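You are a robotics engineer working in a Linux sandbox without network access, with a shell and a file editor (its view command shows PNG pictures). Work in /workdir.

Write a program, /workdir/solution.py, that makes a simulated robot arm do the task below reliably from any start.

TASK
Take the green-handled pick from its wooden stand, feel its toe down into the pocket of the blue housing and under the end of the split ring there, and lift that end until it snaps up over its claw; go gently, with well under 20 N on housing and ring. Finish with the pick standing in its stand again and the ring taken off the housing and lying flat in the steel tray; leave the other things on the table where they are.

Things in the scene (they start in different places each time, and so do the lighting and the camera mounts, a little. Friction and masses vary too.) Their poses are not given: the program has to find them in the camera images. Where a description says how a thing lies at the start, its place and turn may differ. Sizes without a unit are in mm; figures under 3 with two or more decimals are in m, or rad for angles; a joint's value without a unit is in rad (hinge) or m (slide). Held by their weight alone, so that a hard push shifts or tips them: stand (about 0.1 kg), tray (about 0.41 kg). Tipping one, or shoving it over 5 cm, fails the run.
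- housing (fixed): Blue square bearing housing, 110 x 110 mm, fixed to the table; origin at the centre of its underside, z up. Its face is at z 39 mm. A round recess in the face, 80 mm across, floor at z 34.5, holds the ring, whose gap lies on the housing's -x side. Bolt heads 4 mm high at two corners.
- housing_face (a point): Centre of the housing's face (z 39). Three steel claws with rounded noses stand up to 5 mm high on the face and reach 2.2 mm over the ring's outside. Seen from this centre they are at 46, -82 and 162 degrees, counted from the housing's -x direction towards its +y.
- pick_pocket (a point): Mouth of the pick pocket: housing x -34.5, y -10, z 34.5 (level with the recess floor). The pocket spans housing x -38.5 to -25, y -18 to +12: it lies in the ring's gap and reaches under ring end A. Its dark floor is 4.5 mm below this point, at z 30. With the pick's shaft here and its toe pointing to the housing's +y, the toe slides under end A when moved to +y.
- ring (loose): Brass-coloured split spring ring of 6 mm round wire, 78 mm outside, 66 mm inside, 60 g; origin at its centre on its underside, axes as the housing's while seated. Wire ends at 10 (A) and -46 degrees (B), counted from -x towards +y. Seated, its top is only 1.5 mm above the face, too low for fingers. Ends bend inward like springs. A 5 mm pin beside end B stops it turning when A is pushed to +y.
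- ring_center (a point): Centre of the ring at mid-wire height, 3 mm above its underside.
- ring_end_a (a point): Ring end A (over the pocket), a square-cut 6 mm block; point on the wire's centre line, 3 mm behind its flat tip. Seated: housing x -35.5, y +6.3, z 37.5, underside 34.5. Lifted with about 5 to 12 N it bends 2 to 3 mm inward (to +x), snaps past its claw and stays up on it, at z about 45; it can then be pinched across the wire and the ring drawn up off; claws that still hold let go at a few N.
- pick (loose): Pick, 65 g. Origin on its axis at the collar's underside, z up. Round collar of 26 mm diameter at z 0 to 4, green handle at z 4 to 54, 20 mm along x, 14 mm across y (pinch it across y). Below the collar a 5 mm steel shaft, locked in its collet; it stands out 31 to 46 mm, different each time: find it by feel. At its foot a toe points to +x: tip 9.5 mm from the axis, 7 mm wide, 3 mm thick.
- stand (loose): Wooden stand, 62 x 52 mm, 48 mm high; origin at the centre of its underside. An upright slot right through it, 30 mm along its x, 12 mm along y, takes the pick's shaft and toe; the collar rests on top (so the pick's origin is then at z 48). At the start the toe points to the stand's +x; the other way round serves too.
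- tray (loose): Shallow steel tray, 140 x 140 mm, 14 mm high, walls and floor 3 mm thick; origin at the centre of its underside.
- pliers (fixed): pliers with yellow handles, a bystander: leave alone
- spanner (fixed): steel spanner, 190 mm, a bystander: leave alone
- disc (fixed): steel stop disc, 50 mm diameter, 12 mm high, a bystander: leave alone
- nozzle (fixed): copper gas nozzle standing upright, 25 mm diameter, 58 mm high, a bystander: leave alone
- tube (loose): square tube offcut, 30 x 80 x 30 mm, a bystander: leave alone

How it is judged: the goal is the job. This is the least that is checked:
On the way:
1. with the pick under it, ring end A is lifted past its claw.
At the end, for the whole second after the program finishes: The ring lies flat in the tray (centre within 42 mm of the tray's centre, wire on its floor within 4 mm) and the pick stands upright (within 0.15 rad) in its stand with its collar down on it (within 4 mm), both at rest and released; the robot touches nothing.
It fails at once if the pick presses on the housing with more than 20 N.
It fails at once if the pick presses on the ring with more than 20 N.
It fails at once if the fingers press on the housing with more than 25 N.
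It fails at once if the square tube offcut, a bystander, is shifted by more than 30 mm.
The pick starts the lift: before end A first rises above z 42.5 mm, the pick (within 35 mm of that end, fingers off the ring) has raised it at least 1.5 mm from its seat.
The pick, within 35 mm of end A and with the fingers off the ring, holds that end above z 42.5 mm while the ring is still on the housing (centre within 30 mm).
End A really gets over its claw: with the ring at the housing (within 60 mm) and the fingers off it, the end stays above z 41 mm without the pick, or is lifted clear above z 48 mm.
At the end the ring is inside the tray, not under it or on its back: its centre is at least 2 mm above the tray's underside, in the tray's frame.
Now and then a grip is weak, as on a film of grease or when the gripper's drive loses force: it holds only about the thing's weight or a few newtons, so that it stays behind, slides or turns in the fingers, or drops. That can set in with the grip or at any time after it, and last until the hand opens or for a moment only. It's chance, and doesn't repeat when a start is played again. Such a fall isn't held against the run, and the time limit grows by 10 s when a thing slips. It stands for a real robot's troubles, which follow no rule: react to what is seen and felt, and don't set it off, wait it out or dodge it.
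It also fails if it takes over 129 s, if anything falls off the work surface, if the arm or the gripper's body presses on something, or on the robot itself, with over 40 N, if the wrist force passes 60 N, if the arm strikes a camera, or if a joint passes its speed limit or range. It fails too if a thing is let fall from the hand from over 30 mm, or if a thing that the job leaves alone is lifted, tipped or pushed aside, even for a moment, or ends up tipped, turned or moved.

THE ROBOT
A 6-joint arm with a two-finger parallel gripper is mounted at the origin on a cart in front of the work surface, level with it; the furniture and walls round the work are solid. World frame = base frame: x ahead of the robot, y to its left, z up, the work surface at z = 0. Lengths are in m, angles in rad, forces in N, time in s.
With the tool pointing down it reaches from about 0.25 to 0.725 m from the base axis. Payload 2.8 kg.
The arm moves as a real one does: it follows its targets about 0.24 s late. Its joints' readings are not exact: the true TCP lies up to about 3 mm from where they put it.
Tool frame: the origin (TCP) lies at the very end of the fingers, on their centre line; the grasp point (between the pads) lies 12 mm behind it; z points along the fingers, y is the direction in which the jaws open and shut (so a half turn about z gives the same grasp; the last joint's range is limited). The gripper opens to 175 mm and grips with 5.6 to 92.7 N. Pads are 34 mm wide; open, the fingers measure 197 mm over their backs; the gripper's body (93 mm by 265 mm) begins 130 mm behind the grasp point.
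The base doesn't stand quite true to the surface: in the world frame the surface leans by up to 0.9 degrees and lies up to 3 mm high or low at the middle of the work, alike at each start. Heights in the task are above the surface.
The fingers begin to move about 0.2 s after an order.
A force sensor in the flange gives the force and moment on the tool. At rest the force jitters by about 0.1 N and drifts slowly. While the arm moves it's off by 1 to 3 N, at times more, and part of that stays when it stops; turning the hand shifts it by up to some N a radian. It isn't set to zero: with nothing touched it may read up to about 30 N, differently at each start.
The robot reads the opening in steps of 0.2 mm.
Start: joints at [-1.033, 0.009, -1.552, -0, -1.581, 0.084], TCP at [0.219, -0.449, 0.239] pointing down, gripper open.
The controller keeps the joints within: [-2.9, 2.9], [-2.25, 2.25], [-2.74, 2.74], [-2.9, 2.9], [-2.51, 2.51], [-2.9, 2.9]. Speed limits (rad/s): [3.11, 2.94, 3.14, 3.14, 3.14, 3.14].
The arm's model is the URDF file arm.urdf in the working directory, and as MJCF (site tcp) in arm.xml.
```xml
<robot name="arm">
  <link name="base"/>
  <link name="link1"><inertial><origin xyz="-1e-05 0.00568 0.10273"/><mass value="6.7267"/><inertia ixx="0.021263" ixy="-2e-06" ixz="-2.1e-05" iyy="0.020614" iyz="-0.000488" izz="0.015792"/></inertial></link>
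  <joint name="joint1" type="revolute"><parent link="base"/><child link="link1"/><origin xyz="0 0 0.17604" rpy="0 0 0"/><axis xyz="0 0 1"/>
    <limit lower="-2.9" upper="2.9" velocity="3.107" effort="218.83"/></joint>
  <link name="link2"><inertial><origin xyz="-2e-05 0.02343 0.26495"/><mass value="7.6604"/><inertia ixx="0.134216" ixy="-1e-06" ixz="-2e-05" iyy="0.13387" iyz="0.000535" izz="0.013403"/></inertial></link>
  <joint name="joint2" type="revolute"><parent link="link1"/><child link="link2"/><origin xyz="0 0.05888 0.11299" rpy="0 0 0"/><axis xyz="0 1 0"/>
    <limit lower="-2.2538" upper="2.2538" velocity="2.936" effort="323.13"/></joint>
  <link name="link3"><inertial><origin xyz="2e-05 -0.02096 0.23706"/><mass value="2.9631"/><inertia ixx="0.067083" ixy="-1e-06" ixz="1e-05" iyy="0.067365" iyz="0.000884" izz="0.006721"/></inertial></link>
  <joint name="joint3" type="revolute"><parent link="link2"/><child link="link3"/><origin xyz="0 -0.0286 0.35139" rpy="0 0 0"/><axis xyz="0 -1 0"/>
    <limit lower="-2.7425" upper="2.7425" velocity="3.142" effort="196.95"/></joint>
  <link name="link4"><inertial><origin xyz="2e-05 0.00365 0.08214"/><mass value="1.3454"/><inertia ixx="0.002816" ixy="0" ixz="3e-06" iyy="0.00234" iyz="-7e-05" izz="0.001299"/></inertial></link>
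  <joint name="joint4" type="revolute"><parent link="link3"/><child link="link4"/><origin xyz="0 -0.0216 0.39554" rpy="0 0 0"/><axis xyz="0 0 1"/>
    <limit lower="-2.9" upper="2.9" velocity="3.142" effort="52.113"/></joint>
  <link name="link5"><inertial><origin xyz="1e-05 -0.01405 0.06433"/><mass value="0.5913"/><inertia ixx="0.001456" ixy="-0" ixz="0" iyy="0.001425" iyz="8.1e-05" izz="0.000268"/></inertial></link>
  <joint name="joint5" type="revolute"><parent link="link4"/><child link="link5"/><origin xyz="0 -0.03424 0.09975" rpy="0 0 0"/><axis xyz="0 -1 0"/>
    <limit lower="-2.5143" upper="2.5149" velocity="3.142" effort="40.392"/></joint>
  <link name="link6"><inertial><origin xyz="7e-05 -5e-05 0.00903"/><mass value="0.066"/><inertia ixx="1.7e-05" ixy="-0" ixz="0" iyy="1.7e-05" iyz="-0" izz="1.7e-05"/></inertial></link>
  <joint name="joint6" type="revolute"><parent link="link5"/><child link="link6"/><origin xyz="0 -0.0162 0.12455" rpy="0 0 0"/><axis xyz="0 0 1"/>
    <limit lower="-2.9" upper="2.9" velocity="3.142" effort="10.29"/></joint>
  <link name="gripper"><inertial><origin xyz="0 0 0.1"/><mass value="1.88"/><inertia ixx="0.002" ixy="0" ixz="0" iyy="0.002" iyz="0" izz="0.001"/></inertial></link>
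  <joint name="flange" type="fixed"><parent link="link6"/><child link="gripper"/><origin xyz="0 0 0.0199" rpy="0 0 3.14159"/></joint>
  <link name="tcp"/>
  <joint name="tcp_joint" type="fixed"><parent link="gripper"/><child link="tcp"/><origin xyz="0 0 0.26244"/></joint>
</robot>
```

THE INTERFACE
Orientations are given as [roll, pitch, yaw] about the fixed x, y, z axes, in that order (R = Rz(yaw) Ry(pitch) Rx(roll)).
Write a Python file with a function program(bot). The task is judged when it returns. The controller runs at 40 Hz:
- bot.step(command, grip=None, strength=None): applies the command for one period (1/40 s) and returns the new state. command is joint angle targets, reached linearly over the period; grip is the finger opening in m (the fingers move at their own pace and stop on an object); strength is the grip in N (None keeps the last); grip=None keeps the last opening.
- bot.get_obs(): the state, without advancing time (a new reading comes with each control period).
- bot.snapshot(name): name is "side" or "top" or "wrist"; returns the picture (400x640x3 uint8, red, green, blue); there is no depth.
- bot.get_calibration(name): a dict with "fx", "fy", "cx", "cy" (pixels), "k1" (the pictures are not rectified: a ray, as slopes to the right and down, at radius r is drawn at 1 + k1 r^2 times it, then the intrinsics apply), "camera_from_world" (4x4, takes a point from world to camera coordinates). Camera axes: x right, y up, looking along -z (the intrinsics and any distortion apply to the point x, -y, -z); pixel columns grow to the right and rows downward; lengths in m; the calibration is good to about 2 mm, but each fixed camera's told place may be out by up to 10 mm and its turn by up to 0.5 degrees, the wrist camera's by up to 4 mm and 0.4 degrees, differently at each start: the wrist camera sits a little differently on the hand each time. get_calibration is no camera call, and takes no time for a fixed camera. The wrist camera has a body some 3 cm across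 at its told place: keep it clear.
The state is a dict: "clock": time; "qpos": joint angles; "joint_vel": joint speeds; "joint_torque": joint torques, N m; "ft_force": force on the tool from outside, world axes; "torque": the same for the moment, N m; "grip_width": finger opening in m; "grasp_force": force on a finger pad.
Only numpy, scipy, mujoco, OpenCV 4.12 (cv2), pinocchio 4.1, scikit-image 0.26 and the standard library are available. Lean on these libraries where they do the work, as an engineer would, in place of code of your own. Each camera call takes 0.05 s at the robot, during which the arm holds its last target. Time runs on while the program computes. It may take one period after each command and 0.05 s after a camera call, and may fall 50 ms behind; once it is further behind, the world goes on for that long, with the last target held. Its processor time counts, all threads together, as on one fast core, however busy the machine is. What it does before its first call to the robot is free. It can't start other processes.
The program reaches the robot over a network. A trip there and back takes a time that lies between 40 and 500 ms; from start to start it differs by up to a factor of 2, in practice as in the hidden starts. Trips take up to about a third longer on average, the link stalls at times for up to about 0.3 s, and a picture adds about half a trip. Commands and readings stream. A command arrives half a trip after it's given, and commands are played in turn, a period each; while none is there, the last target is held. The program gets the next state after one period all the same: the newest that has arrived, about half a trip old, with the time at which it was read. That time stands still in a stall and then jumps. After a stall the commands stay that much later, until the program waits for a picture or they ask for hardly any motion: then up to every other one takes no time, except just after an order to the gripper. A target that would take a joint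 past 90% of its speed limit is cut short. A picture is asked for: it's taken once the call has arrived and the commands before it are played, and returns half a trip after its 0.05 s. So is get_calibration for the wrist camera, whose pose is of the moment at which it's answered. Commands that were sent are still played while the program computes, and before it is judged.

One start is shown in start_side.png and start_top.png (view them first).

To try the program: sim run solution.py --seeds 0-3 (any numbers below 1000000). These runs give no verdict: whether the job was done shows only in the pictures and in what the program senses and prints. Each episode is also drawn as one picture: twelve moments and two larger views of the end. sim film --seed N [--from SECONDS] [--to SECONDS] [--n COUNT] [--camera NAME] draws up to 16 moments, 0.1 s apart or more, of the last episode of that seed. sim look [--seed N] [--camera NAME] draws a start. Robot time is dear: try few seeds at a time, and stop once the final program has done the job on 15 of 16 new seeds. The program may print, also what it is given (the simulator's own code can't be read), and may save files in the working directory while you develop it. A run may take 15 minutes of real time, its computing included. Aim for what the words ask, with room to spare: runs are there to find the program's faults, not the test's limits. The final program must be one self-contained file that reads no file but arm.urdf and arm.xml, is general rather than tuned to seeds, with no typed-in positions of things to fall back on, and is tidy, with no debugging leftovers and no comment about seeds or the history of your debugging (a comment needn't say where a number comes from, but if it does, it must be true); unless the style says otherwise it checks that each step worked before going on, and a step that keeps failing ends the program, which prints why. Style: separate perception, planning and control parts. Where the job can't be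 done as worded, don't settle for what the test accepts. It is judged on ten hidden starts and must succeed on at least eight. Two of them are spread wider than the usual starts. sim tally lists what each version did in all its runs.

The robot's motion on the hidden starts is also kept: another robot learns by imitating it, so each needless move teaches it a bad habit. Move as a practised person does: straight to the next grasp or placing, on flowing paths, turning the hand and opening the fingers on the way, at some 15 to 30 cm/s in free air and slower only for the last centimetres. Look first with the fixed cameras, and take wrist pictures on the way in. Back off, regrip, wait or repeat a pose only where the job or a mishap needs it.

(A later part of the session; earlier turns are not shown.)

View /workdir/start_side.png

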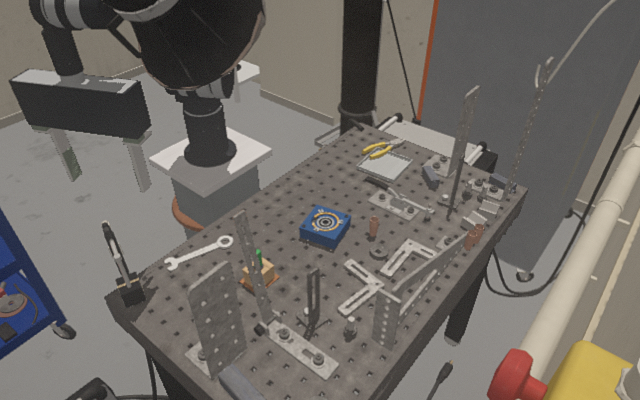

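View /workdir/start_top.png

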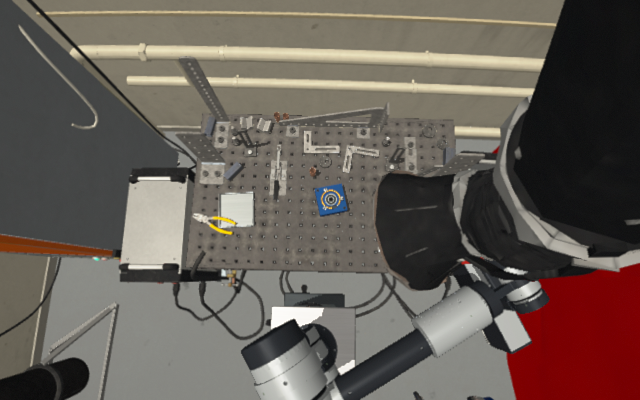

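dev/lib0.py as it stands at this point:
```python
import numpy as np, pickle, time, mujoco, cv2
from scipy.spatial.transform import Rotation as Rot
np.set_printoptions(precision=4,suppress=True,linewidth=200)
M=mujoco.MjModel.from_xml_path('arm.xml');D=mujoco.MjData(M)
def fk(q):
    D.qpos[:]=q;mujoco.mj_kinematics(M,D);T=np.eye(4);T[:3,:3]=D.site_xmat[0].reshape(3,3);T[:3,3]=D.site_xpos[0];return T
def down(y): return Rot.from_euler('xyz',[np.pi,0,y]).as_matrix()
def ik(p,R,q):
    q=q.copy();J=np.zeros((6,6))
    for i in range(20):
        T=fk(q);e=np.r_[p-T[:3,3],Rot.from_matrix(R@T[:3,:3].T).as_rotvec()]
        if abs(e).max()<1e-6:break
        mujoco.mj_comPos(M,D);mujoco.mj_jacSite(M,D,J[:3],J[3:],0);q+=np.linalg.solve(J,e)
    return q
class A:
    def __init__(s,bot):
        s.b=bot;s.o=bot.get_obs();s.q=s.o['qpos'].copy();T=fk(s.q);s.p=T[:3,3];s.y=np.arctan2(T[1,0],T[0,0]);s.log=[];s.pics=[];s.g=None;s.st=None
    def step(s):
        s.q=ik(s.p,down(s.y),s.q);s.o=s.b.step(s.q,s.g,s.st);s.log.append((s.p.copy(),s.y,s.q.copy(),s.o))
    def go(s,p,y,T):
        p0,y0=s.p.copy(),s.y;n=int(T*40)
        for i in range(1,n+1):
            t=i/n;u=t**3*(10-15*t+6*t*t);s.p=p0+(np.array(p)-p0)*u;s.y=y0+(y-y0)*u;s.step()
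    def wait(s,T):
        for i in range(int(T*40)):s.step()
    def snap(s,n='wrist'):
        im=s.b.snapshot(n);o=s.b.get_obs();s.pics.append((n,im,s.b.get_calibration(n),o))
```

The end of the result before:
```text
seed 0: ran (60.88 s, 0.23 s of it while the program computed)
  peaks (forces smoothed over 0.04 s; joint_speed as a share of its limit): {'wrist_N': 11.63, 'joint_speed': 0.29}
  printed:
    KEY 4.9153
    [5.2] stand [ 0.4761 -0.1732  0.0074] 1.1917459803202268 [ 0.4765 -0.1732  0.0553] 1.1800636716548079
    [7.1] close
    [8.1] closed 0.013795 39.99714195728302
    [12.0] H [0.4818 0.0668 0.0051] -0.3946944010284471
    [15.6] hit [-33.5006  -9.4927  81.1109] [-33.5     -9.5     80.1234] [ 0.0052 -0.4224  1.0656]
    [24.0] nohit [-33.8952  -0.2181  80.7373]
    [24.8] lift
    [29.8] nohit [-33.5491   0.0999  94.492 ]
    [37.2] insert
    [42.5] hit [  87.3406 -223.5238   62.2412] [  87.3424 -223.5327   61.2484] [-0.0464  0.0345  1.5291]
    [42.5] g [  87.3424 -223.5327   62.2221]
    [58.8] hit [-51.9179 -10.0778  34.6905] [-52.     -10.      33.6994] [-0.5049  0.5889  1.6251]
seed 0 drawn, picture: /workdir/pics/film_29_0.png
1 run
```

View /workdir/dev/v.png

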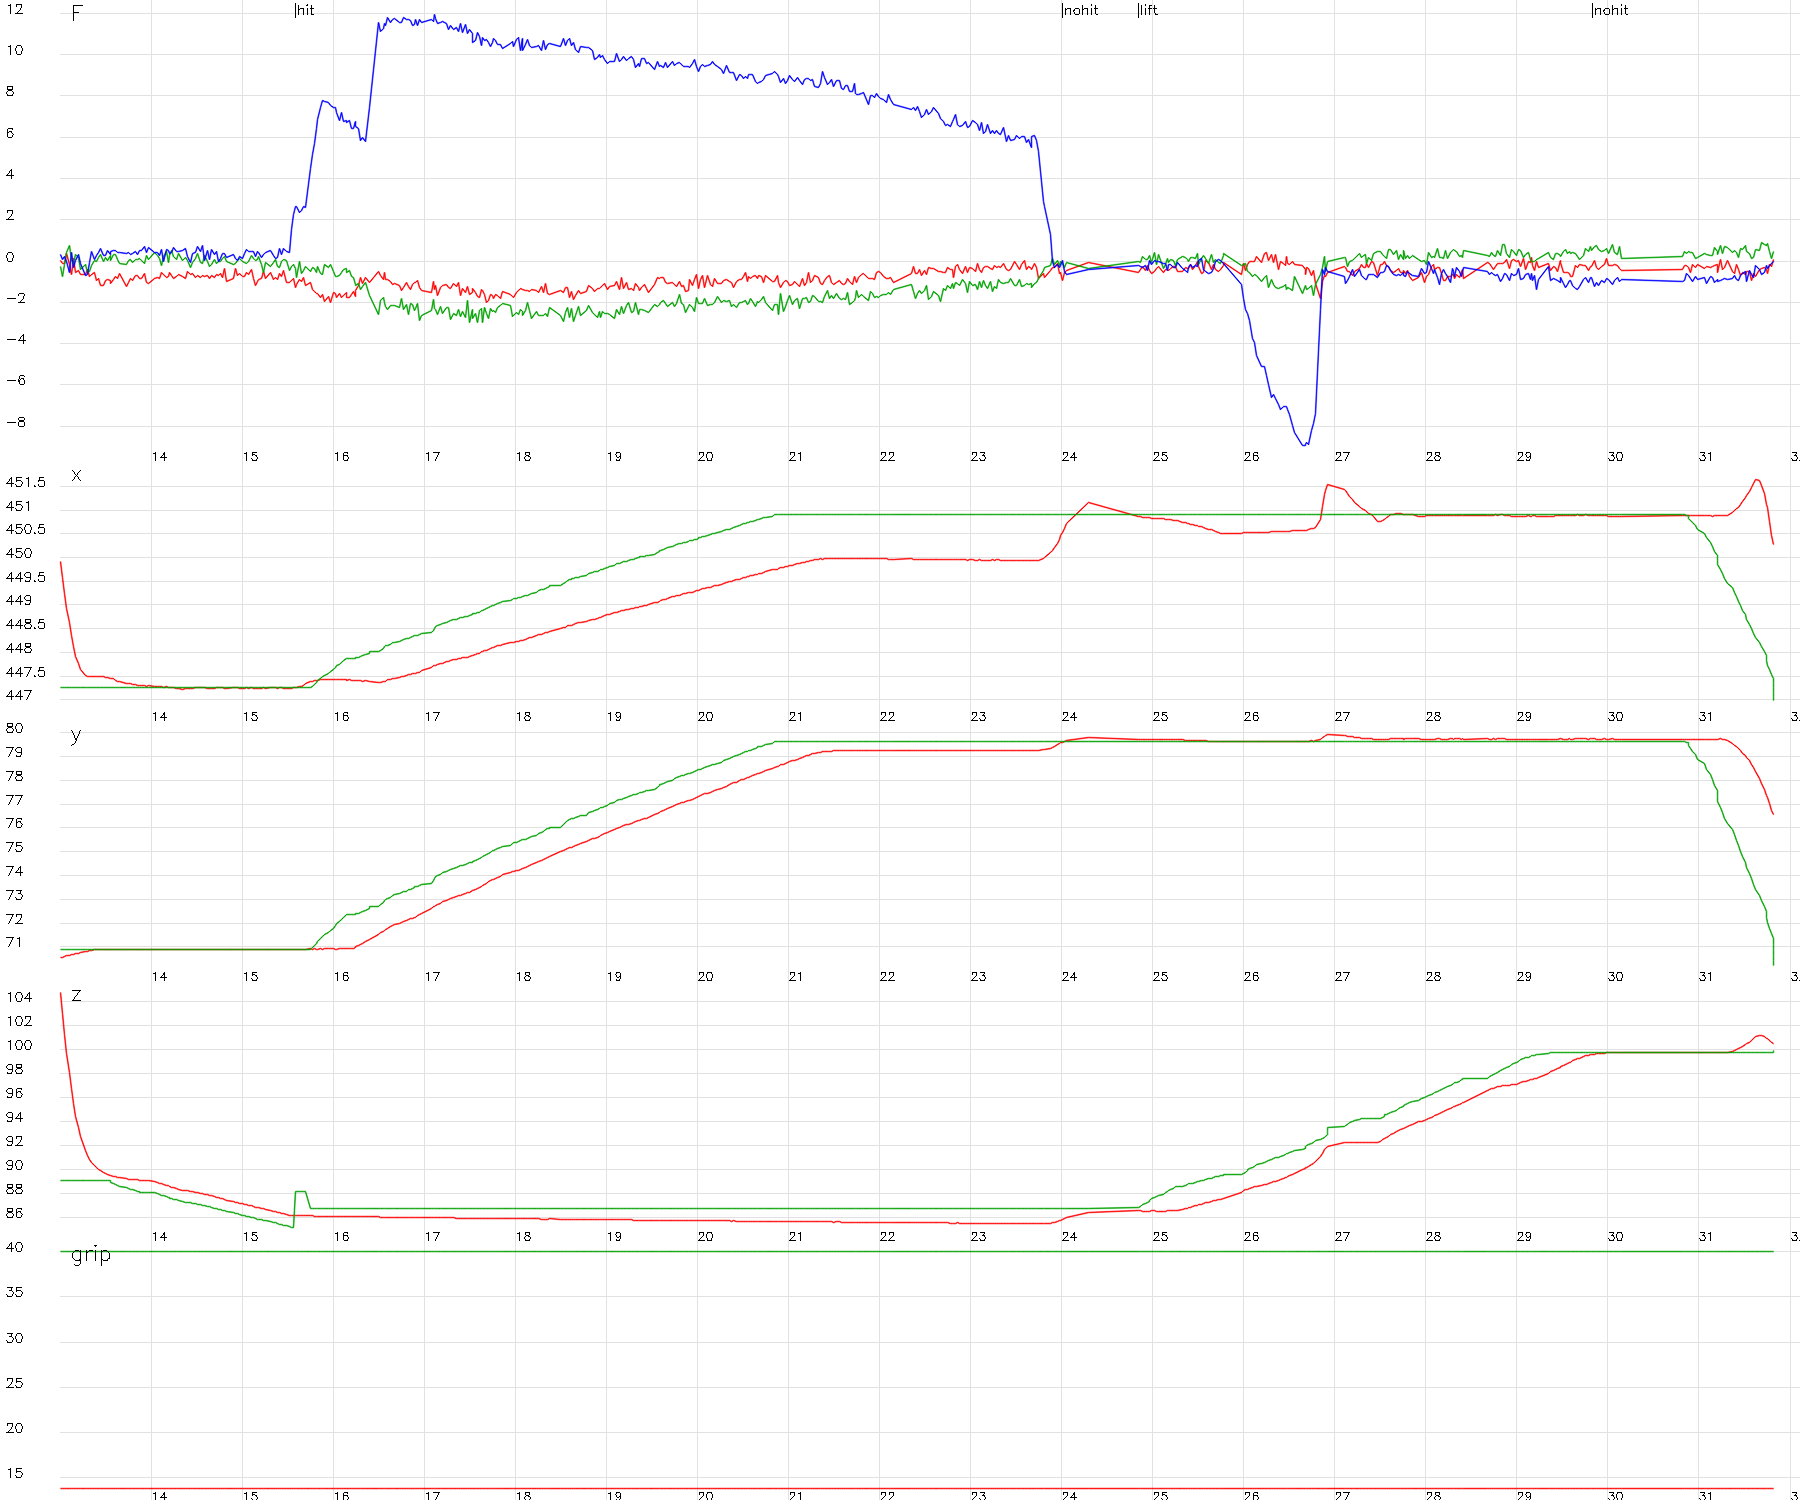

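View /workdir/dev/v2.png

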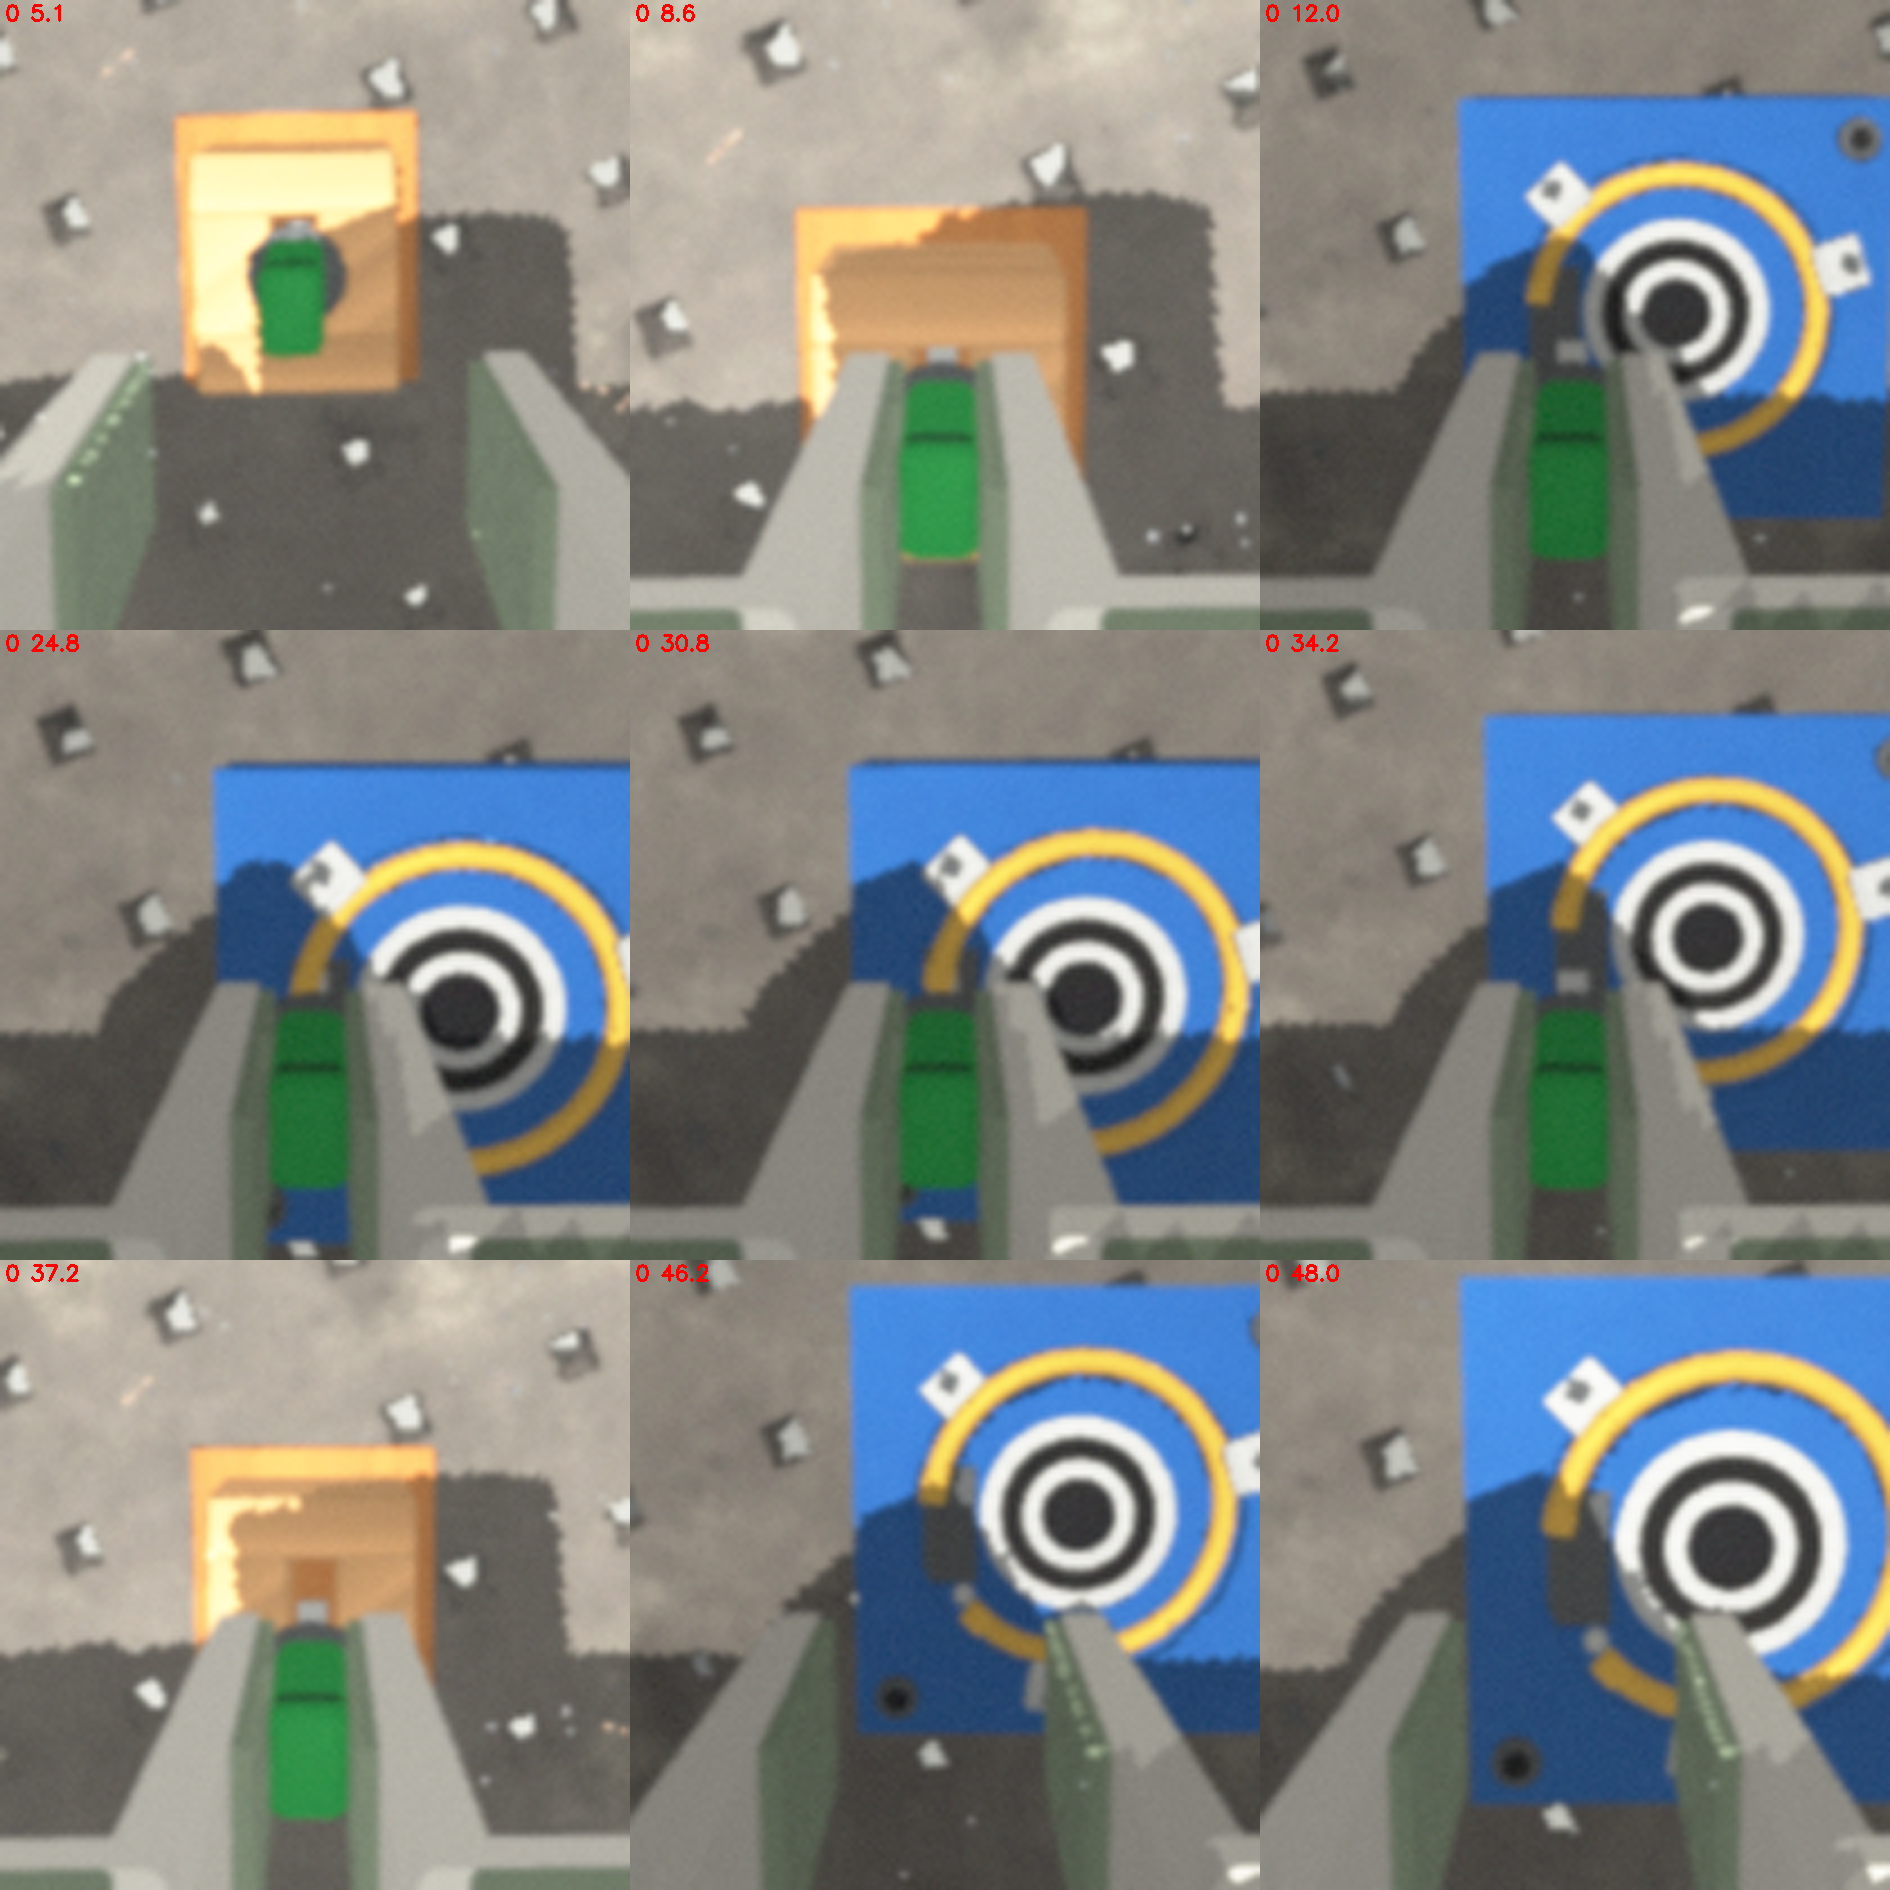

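```bash
cd /workdir; cat > dev/j.py <<'E'
import pickle,numpy as np
from lib0 import *
log,pics,cal,marks=pickle.load(open('dev/data/r0.pkl','rb'))
for q,g,s,o in log:
    t=o['clock']
    if 15.4<t<16.6 or (16.6<t<27.5 and int(t*40)%12==0) or 58.7<t<59.8: print(f"{t:.2f}",((q-o['qpos'])*1e3)[[0,1,2,4]].round(2),(o['qpos'][[1,2,4]]*1e3).round(1),o['joint_torque'][[0,1,2,4]].round(1),o['ft_force'].round(1))
E
python dev/j.py
```

```text
15.41 [ 0.01  0.86 -1.19  2.05] [  -63.4 -1934.3 -1270.7] [  7.3 -11.7  18.7   1.5] [ -2.4  -1.1 -15.4]
15.43 [ 0.    0.86 -1.2   2.06] [  -63.3 -1934.3 -1270.6] [  7.3 -11.8  18.8   1.4] [ -2.5  -0.8 -15.7]
15.46 [-0.    0.86 -1.19  2.05] [  -63.3 -1934.4 -1270.5] [  7.3 -11.7  18.7   1.5] [ -2.2  -0.7 -15.4]
15.48 [ 0.    0.86 -1.2   2.08] [  -63.2 -1934.4 -1270.4] [  7.3 -11.8  18.7   1.5] [ -2.8  -0.7 -15.6]
15.52 [-0.    0.85 -1.18  2.04] [  -63.2 -1934.5 -1270.3] [  7.3 -11.7  18.8   1.4] [ -2.8  -1.2 -15.6]
15.54 [ 0.    0.87 -1.22  2.1 ] [  -63.2 -1934.5 -1270.2] [  7.3 -11.6  18.7   1.5] [ -2.7  -1.  -14.5]
15.57 [ 0.01  0.88 -1.25  2.13] [  -63.1 -1934.5 -1270.2] [  7.3 -11.2  18.3   1.5] [ -2.6  -0.9 -13.8]
15.59 [-0.   -1.8   2.5  -4.32] [  -63.1 -1934.5 -1270.2] [  7.3 -10.9  18.1   1.6] [ -3.1  -1.1 -13.4]
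15.60 [ 0.   -1.8   2.5  -4.32] [  -63.1 -1934.5 -1270.2] [  7.2 -10.8  18.1   1.6] [ -2.9  -1.6 -13.4]
15.62 [-0.   -1.8   2.5  -4.34] [  -63.1 -1934.5 -1270.2] [  7.3 -10.7  17.9   1.7] [ -2.6  -0.8 -13.7]
15.65 [ 0.   -1.79  2.5  -4.36] [  -63.2 -1934.5 -1270.1] [  7.3 -10.5  17.7   1.7] [ -2.8  -1.4 -13.6]
15.68 [ 0.01 -1.8   2.5  -4.43] [  -63.1 -1934.5 -1270.1] [  7.3 -10.3  17.6   1.7] [ -2.6  -1.2 -13.4]
15.70 [-0.01 -1.8   2.51 -4.53] [  -63.1 -1934.6 -1270. ] [  7.3 -10.   17.3   1.7] [ -3.   -1.  -13.5]
15.75 [-0.   -0.54  0.79 -1.68] [  -63.2 -1934.6 -1269.8] [ 7.3 -9.3 17.3  1.9] [ -2.8  -1.3 -11.6]
15.78 [ 0.19 -0.38  0.95 -1.7 ] [  -63.2 -1934.6 -1269.8] [ 7.2 -9.  16.9  1.9] [ -3.2  -1.1 -10.9]
15.80 [ 0.36 -0.22  1.11 -1.73] [  -63.2 -1934.6 -1269.7] [ 7.2 -8.6 16.6  1.9] [ -3.3  -1.1 -10.3]
15.82 [ 0.54 -0.06  1.27 -1.76] [  -63.2 -1934.6 -1269.7] [ 7.3 -8.4 16.5  1.9] [-3.4 -1.3 -9.6]
15.83 [ 0.71  0.09  1.44 -1.78] [  -63.2 -1934.7 -1269.7] [ 7.3 -7.9 16.4  2. ] [-3.3 -1.  -9.2]
15.86 [ 0.89  0.24  1.58 -1.82] [  -63.2 -1934.7 -1269.6] [ 7.3 -7.7 16.2  2.1] [-3.6 -1.3 -8.6]
15.88 [ 1.07  0.4   1.76 -1.84] [  -63.2 -1934.7 -1269.6] [ 7.3 -8.3 16.4  2. ] [-3.4 -1.4 -8.3]
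15.91 [ 1.24  0.56  1.9  -1.83] [  -63.2 -1934.7 -1269.6] [  7.3 -10.2  17.7   1.7] [-3.7 -0.9 -8.3]
15.95 [ 1.42  0.71  2.04 -1.82] [  -63.2 -1934.7 -1269.6] [  7.2 -12.6  19.5   1.2] [-3.5 -1.1 -8.4]
15.97 [ 1.6   0.88  2.2  -1.82] [  -63.2 -1934.7 -1269.6] [  7.3 -13.7  20.4   0.9] [-3.8 -0.9 -8.5]
16.00 [ 1.77  1.01  2.35 -1.81] [  -63.2 -1934.7 -1269.6] [  7.3 -14.6  21.2   0.6] [-3.3 -1.2 -8.6]
16.02 [ 1.96  1.17  2.49 -1.81] [  -63.2 -1934.7 -1269.6] [  7.3 -15.4  21.9   0.4] [-3.3 -1.5 -8.6]
16.04 [ 2.13  1.31  2.63 -1.8 ] [  -63.2 -1934.7 -1269.6] [  7.2 -15.8  22.2   0.2] [-3.5 -1.5 -8.8]
16.07 [ 2.3   1.48  2.78 -1.8 ] [  -63.2 -1934.7 -1269.6] [  7.3 -15.4  22.1   0.2] [-3.3 -1.4 -9.2]
16.09 [ 2.49  1.63  2.93 -1.79] [  -63.2 -1934.7 -1269.6] [  7.4 -14.8  22.    0.1] [-3.5 -1.3 -8.8]
16.12 [ 2.66  1.78  3.08 -1.79] [  -63.2 -1934.7 -1269.6] [  7.6 -14.3  21.9   0.1] [-3.5 -1.2 -9.3]
16.14 [ 2.84  1.93  3.22 -1.78] [  -63.2 -1934.7 -1269.6] [  7.9 -13.7  21.9   0.1] [-3.3 -1.1 -9.2]
16.15 [ 2.84  1.94  3.25 -1.77] [  -63.2 -1934.7 -1269.6] [  8.  -13.5  21.9   0.2] [-3.5 -1.3 -9.4]
16.18 [ 2.84  1.95  3.24 -1.78] [  -63.2 -1934.7 -1269.6] [  8.3 -12.8  22.    0.2] [-3.5 -1.2 -9.2]
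16.20 [ 2.82  1.94  3.24 -1.77] [  -63.2 -1934.7 -1269.6] [  8.1 -12.2  22.1   0.3] [-3.4 -1.5 -9.6]
16.23 [ 2.76  1.95  3.26 -1.77] [  -63.2 -1934.7 -1269.6] [  7.9 -11.6  22.2   0.3] [-3.2 -1.5 -9.6]
16.24 [ 2.73  1.98  3.28 -1.77] [  -63.2 -1934.7 -1269.6] [  7.8 -11.1  22.3   0.3] [-3.5 -1.9 -9.3]
16.25 [ 2.73  2.03  3.33 -1.77] [  -63.2 -1934.7 -1269.6] [  7.8 -10.9  22.4   0.3] [-3.2 -1.9 -9.5]
16.27 [ 2.65  2.05  3.33 -1.78] [  -63.2 -1934.7 -1269.6] [  7.9 -10.3  22.6   0.3] [-2.9 -1.8 -9.6]
16.30 [ 2.62  2.11  3.41 -1.8 ] [  -63.2 -1934.7 -1269.6] [ 7.9 -9.6 22.9  0.4] [ -2.6  -2.1 -10.2]
16.32 [ 2.56  2.18  3.47 -1.8 ] [  -63.2 -1934.7 -1269.6] [ 7.9 -8.9 23.2  0.5] [ -2.9  -2.  -10. ]
16.35 [ 2.54  2.26  3.54 -1.82] [  -63.2 -1934.7 -1269.5] [ 7.8 -8.3 23.4  0.5] [ -2.6  -1.8 -10.2]
16.40 [ 2.35  2.28  3.59 -1.8 ] [  -63.1 -1934.7 -1269.5] [ 7.8 -8.4 24.9  0.3] [-2.8 -2.4 -8.6]
16.40 [ 2.52  2.43  3.74 -1.8 ] [  -63.1 -1934.7 -1269.5] [ 7.8 -8.4 24.9  0.3] [-2.8 -2.4 -8.6]
16.40 [ 2.53  2.44  3.74 -1.8 ] [  -63.1 -1934.7 -1269.5] [ 7.8 -8.4 24.9  0.3] [-2.8 -2.4 -8.6]
16.50 [ 2.03  2.25  3.64 -1.77] [  -62.9 -1934.6 -1269.6] [ 8.5 -6.3 25.5  0.4] [-2.3 -3.3 -4.5]
16.52 [ 2.09  2.34  3.74 -1.78] [  -62.9 -1934.5 -1269.6] [ 8.3 -6.6 25.6  0.4] [-2.5 -2.7 -4.9]
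16.55 [ 2.13  2.4   3.81 -1.76] [  -62.8 -1934.4 -1269.6] [ 8.2 -6.8 25.7  0.4] [-2.6 -2.5 -4.8]
16.57 [ 2.22  2.49  3.9  -1.74] [  -62.7 -1934.4 -1269.6] [ 8.2 -6.9 25.6  0.4] [-2.3 -2.7 -4.6]
16.57 [ 2.26  2.53  3.93 -1.74] [  -62.7 -1934.3 -1269.6] [ 8.2 -6.9 25.6  0.4] [-2.7 -2.9 -4.6]
16.80 [ 2.17  2.46  3.91 -1.7 ] [  -62.  -1933.8 -1269.6] [ 8.3 -6.8 25.7  0.4] [-2.8 -2.8 -4.3]
17.10 [ 1.85  2.17  3.69 -1.66] [  -61.  -1932.9 -1269.6] [ 8.2 -7.  25.7  0.4] [-2.8 -2.6 -4.4]
17.11 [ 2.    2.29  3.82 -1.65] [  -61.  -1932.9 -1269.6] [ 8.2 -7.1 25.8  0.5] [-3.2 -3.1 -4.1]
17.40 [ 2.1   2.39  3.98 -1.61] [  -60.2 -1932.1 -1269.6] [ 8.3 -7.1 25.9  0.5] [-3.4 -3.4 -4.5]
17.71 [ 1.99  2.29  3.92 -1.58] [  -59.2 -1931.3 -1269.6] [ 8.2 -7.3 26.   0.5] [-3.7 -3.5 -5.5]
18.01 [ 1.99  2.27  3.97 -1.54] [  -58.4 -1930.5 -1269.6] [ 8.2 -7.3 26.1  0.5] [-3.3 -3.2 -5.3]
18.31 [ 1.9   2.18  3.94 -1.51] [  -57.5 -1929.8 -1269.6] [ 8.1 -7.5 26.1  0.5] [-3.3 -3.4 -5.4]
18.60 [ 1.91  2.17  3.98 -1.48] [  -56.7 -1929.  -1269.6] [ 8.2 -7.6 26.2  0.5] [-3.5 -3.5 -5.3]
18.62 [ 1.92  2.17  3.99 -1.48] [  -56.7 -1929.  -1269.6] [ 8.1 -7.7 26.3  0.6] [-3.2 -3.  -5.6]
18.62 [ 1.97  2.22  4.04 -1.48] [  -56.7 -1929.  -1269.6] [ 8.1 -7.7 26.3  0.6] [-3.2 -3.  -5.6]
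18.62 [ 1.97  2.22  4.04 -1.48] [  -56.7 -1929.  -1269.6] [ 8.1 -7.7 26.3  0.6] [-3.2 -3.  -5.6]
18.90 [ 1.86  2.11  3.99 -1.46] [  -55.9 -1928.3 -1269.6] [ 8.2 -7.7 26.4  0.5] [-3.1 -3.5 -6.2]
19.22 [ 1.81  2.06  3.99 -1.42] [  -55.  -1927.5 -1269.6] [ 8.  -8.  26.4  0.6] [-2.8 -2.9 -6.3]
19.80 [ 1.75  1.99  4.04 -1.36] [  -53.5 -1926.1 -1269.6] [ 8.  -8.2 26.6  0.6] [-2.7 -2.3 -6.4]
20.11 [ 1.71  1.95  4.03 -1.34] [  -52.7 -1925.4 -1269.6] [ 8.  -8.3 26.7  0.6] [-2.5 -2.9 -6.6]
20.40 [ 1.66  1.88  4.01 -1.32] [  -51.9 -1924.8 -1269.6] [ 8.  -8.4 26.8  0.7] [-3.  -2.8 -6.9]
20.70 [ 1.63  1.86  4.04 -1.29] [  -51.2 -1924.1 -1269.6] [ 8.  -8.4 26.8  0.7] [-2.5 -2.6 -7.3]
21.02 [ 1.12  1.38  3.64 -1.29] [  -50.4 -1923.3 -1269.6] [ 8.1 -8.6 26.9  0.7] [-2.9 -2.4 -7.1]
21.61 [ 0.23  0.53  2.91 -1.28] [  -49.5 -1922.6 -1269.6] [ 8.1 -8.8 27.1  0.7] [-2.9 -2.5 -7.7]
21.90 [ 0.2   0.49  2.92 -1.29] [  -49.5 -1922.6 -1269.6] [ 7.9 -9.  27.1  0.7] [-2.6 -2.2 -8. ]
22.52 [ 0.2   0.4   2.92 -1.32] [  -49.4 -1922.6 -1269.5] [ 7.9 -9.3 27.1  0.7] [-2.4 -1.9 -8.7]
22.80 [ 0.2   0.38  2.92 -1.32] [  -49.4 -1922.6 -1269.6] [ 8.  -9.4 27.1  0.7] [-2.2 -1.8 -9.3]
22.81 [ 0.19  0.37  2.92 -1.32] [  -49.3 -1922.6 -1269.5] [ 8.  -9.4 27.1  0.6] [-2.5 -2.1 -9.2]
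23.10 [ 0.2   0.35  2.92 -1.32] [  -49.3 -1922.6 -1269.5] [ 8.  -9.5 27.1  0.7] [-2.2 -1.7 -9.7]
23.42 [ 0.19  0.31  2.93 -1.34] [  -49.3 -1922.6 -1269.5] [ 8.  -9.7 27.1  0.7] [-2.2 -1.8 -9.9]
23.70 [ 0.18  0.28  2.94 -1.34] [  -49.3 -1922.6 -1269.5] [ 8.  -9.8 27.3  0.6] [-1.9 -1.8 -9.9]
24.01 [-0.13 -0.43  1.52 -1.35] [  -48.6 -1921.2 -1269.5] [  7.1 -12.5  30.5  -0.3] [ -2.7  -0.9 -16. ]
24.30 [-0.21 -0.44  0.29 -1.35] [  -48.5 -1920.  -1269.5] [  7.3 -12.4  30.5  -1.2] [ -1.9  -1.1 -16.5]
24.92 [-0.21 -0.8   0.51 -1.01] [  -48.5 -1919.7 -1270.7] [  7.3 -12.5  30.5  -1.6] [ -2.3  -0.7 -16.2]
25.20 [-0.2  -1.86  1.99 -3.41] [  -48.5 -1919.7 -1270.9] [  7.3 -12.8  30.6  -1.5] [ -2.1  -0.6 -16.2]
25.51 [-0.2  -2.45  1.79 -3.07] [  -48.5 -1918.7 -1272.6] [  6.6 -20.9  30.5  -1.6] [ -2.   -0.9 -16. ]
26.12 [-0.2  -1.84  1.86 -2.54] [  -50.3 -1917.1 -1275.9] [  5.1 -35.2  32.5  -1.7] [ -1.8  -1.4 -20. ]
26.41 [-0.18 -1.73  2.42 -3.25] [  -51.1 -1916.6 -1276.9] [  4.5 -36.8  33.9  -1.6] [ -1.8  -2.  -23.2]
26.72 [-0.19 -1.53  2.31 -3.08] [  -52.1 -1915.3 -1279.2] [  3.6 -37.6  34.7  -1.5] [ -2.1  -2.1 -24.9]
27.32 [-0.2  -1.73  2.54 -4.59] [  -53.8 -1912.7 -1282.3] [  2.1 -33.8  30.3  -1.7] [ -2.1  -0.5 -16.8]
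58.71 [-0.    1.16 -0.95  2.11] [  -60.4 -2031.6 -1170.4] [  7.3 -10.6  17.5   1.4] [ -2.2  -0.2 -15.1]
58.73 [-0.    1.17 -0.94  2.1 ] [  -60.3 -2031.6 -1170.3] [  7.3 -10.6  17.5   1.5] [ -2.1  -0.2 -14.8]
58.75 [ 0.01  1.19 -0.96  2.14] [  -60.3 -2031.6 -1170.2] [  7.3 -10.6  17.5   1.5] [ -2.3  -0.2 -14.7]
58.77 [ 0.    1.19 -0.98  2.15] [  -60.3 -2031.6 -1170.2] [  7.3 -10.3  17.2   1.6] [ -2.7  -0.3 -12.9]
58.80 [ 0.    1.18 -1.02  2.2 ] [  -60.2 -2031.6 -1170.2] [ 7.3 -9.9 17.   1.7] [ -2.9  -0.4 -12.3]
58.83 [-0.    1.13 -0.97  2.12] [  -60.2 -2031.6 -1170.2] [ 7.3 -9.5 16.8  1.7] [ -3.1  -0.1 -11.7]
58.85 [-0.    0.92 -0.82  1.76] [  -60.2 -2031.6 -1170.2] [ 7.3 -9.2 16.6  1.7] [ -3.1  -0.  -11.5]
58.88 [-0.    0.36 -0.4   0.77] [  -60.2 -2031.6 -1170.2] [ 7.3 -9.  16.4  1.9] [ -3.1  -0.5 -10.9]
58.90 [ 0.   -0.72  0.47 -1.17] [  -60.2 -2031.6 -1170.2] [ 7.3 -8.9 16.2  2. ] [ -3.5  -0.  -10.3]
58.92 [ 0.   -2.47  1.9  -4.35] [  -60.2 -2031.6 -1170.1] [ 7.3 -8.6 16.   2. ] [-3.6 -0.3 -9.7]
58.95 [-0.   -4.92  3.95 -8.82] [  -60.1 -2031.6 -1170.2] [ 7.3 -8.4 15.8  2.1] [-4.  -0.2 -8.9]
58.97 [  0.01  -7.96   6.57 -14.5 ] [  -60.1 -2031.6 -1170.2] [ 7.2 -8.2 15.7  2.1] [-4.2 -0.2 -8.3]
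58.98 [ -0.01 -11.43   9.66 -21.04] [  -60.1 -2031.6 -1170.1] [ 7.3 -8.1 15.6  2.2] [-3.9 -0.3 -7.9]
59.01 [ -0.01 -15.06  13.   -28.02] [  -60.1 -2031.6 -1170.2] [ 7.3 -7.8 15.4  2.2] [-4.3 -0.3 -7.3]
59.03 [  0.01 -18.63  16.39 -34.94] [  -60.1 -2031.6 -1170.2] [ 7.2 -7.6 15.3  2.3] [-4.3 -0.4 -6.9]
59.06 [  0.01 -21.81  19.55 -41.3 ] [  -60.1 -2031.6 -1170.2] [ 7.2 -7.3 15.2  2.3] [-4.5 -0.6 -6.2]
59.08 [ -0.01 -24.49  22.29 -46.7 ] [  -60.1 -2031.6 -1170.1] [ 7.3 -7.2 15.1  2.4] [-4.7 -0.3 -5.6]
59.08 [ -0.01 -26.52  24.43 -50.87] [  -60.1 -2031.6 -1170.1] [ 7.3 -7.2 15.1  2.4] [-4.7 -0.3 -5.6]
59.09 [ -0.01 -27.91  25.9  -53.75] [  -60.1 -2031.6 -1170.1] [ 7.3 -7.2 15.   2.4] [-4.8 -0.  -5.6]
59.12 [ -0.01 -28.74  26.78 -55.44] [  -60.  -2031.6 -1170.1] [ 7.3 -7.  14.9  2.5] [-4.9 -0.4 -4.7]
59.14 [ -0.   -29.14  27.2  -56.25] [  -60.  -2031.6 -1170.1] [ 7.3 -6.8 14.8  2.5] [-5.  -0.7 -4.9]
59.17 [ -0.01 -29.28  27.35 -56.54] [  -60.  -2031.6 -1170.1] [ 7.3 -6.7 14.7  2.6] [-5.1 -0.5 -4.4]
59.23 [  0.   -29.31  27.37 -56.59] [  -60.  -2031.6 -1170.1] [ 7.3 -7.  14.8  2.5] [-5.5 -0.5 -3.8]
```

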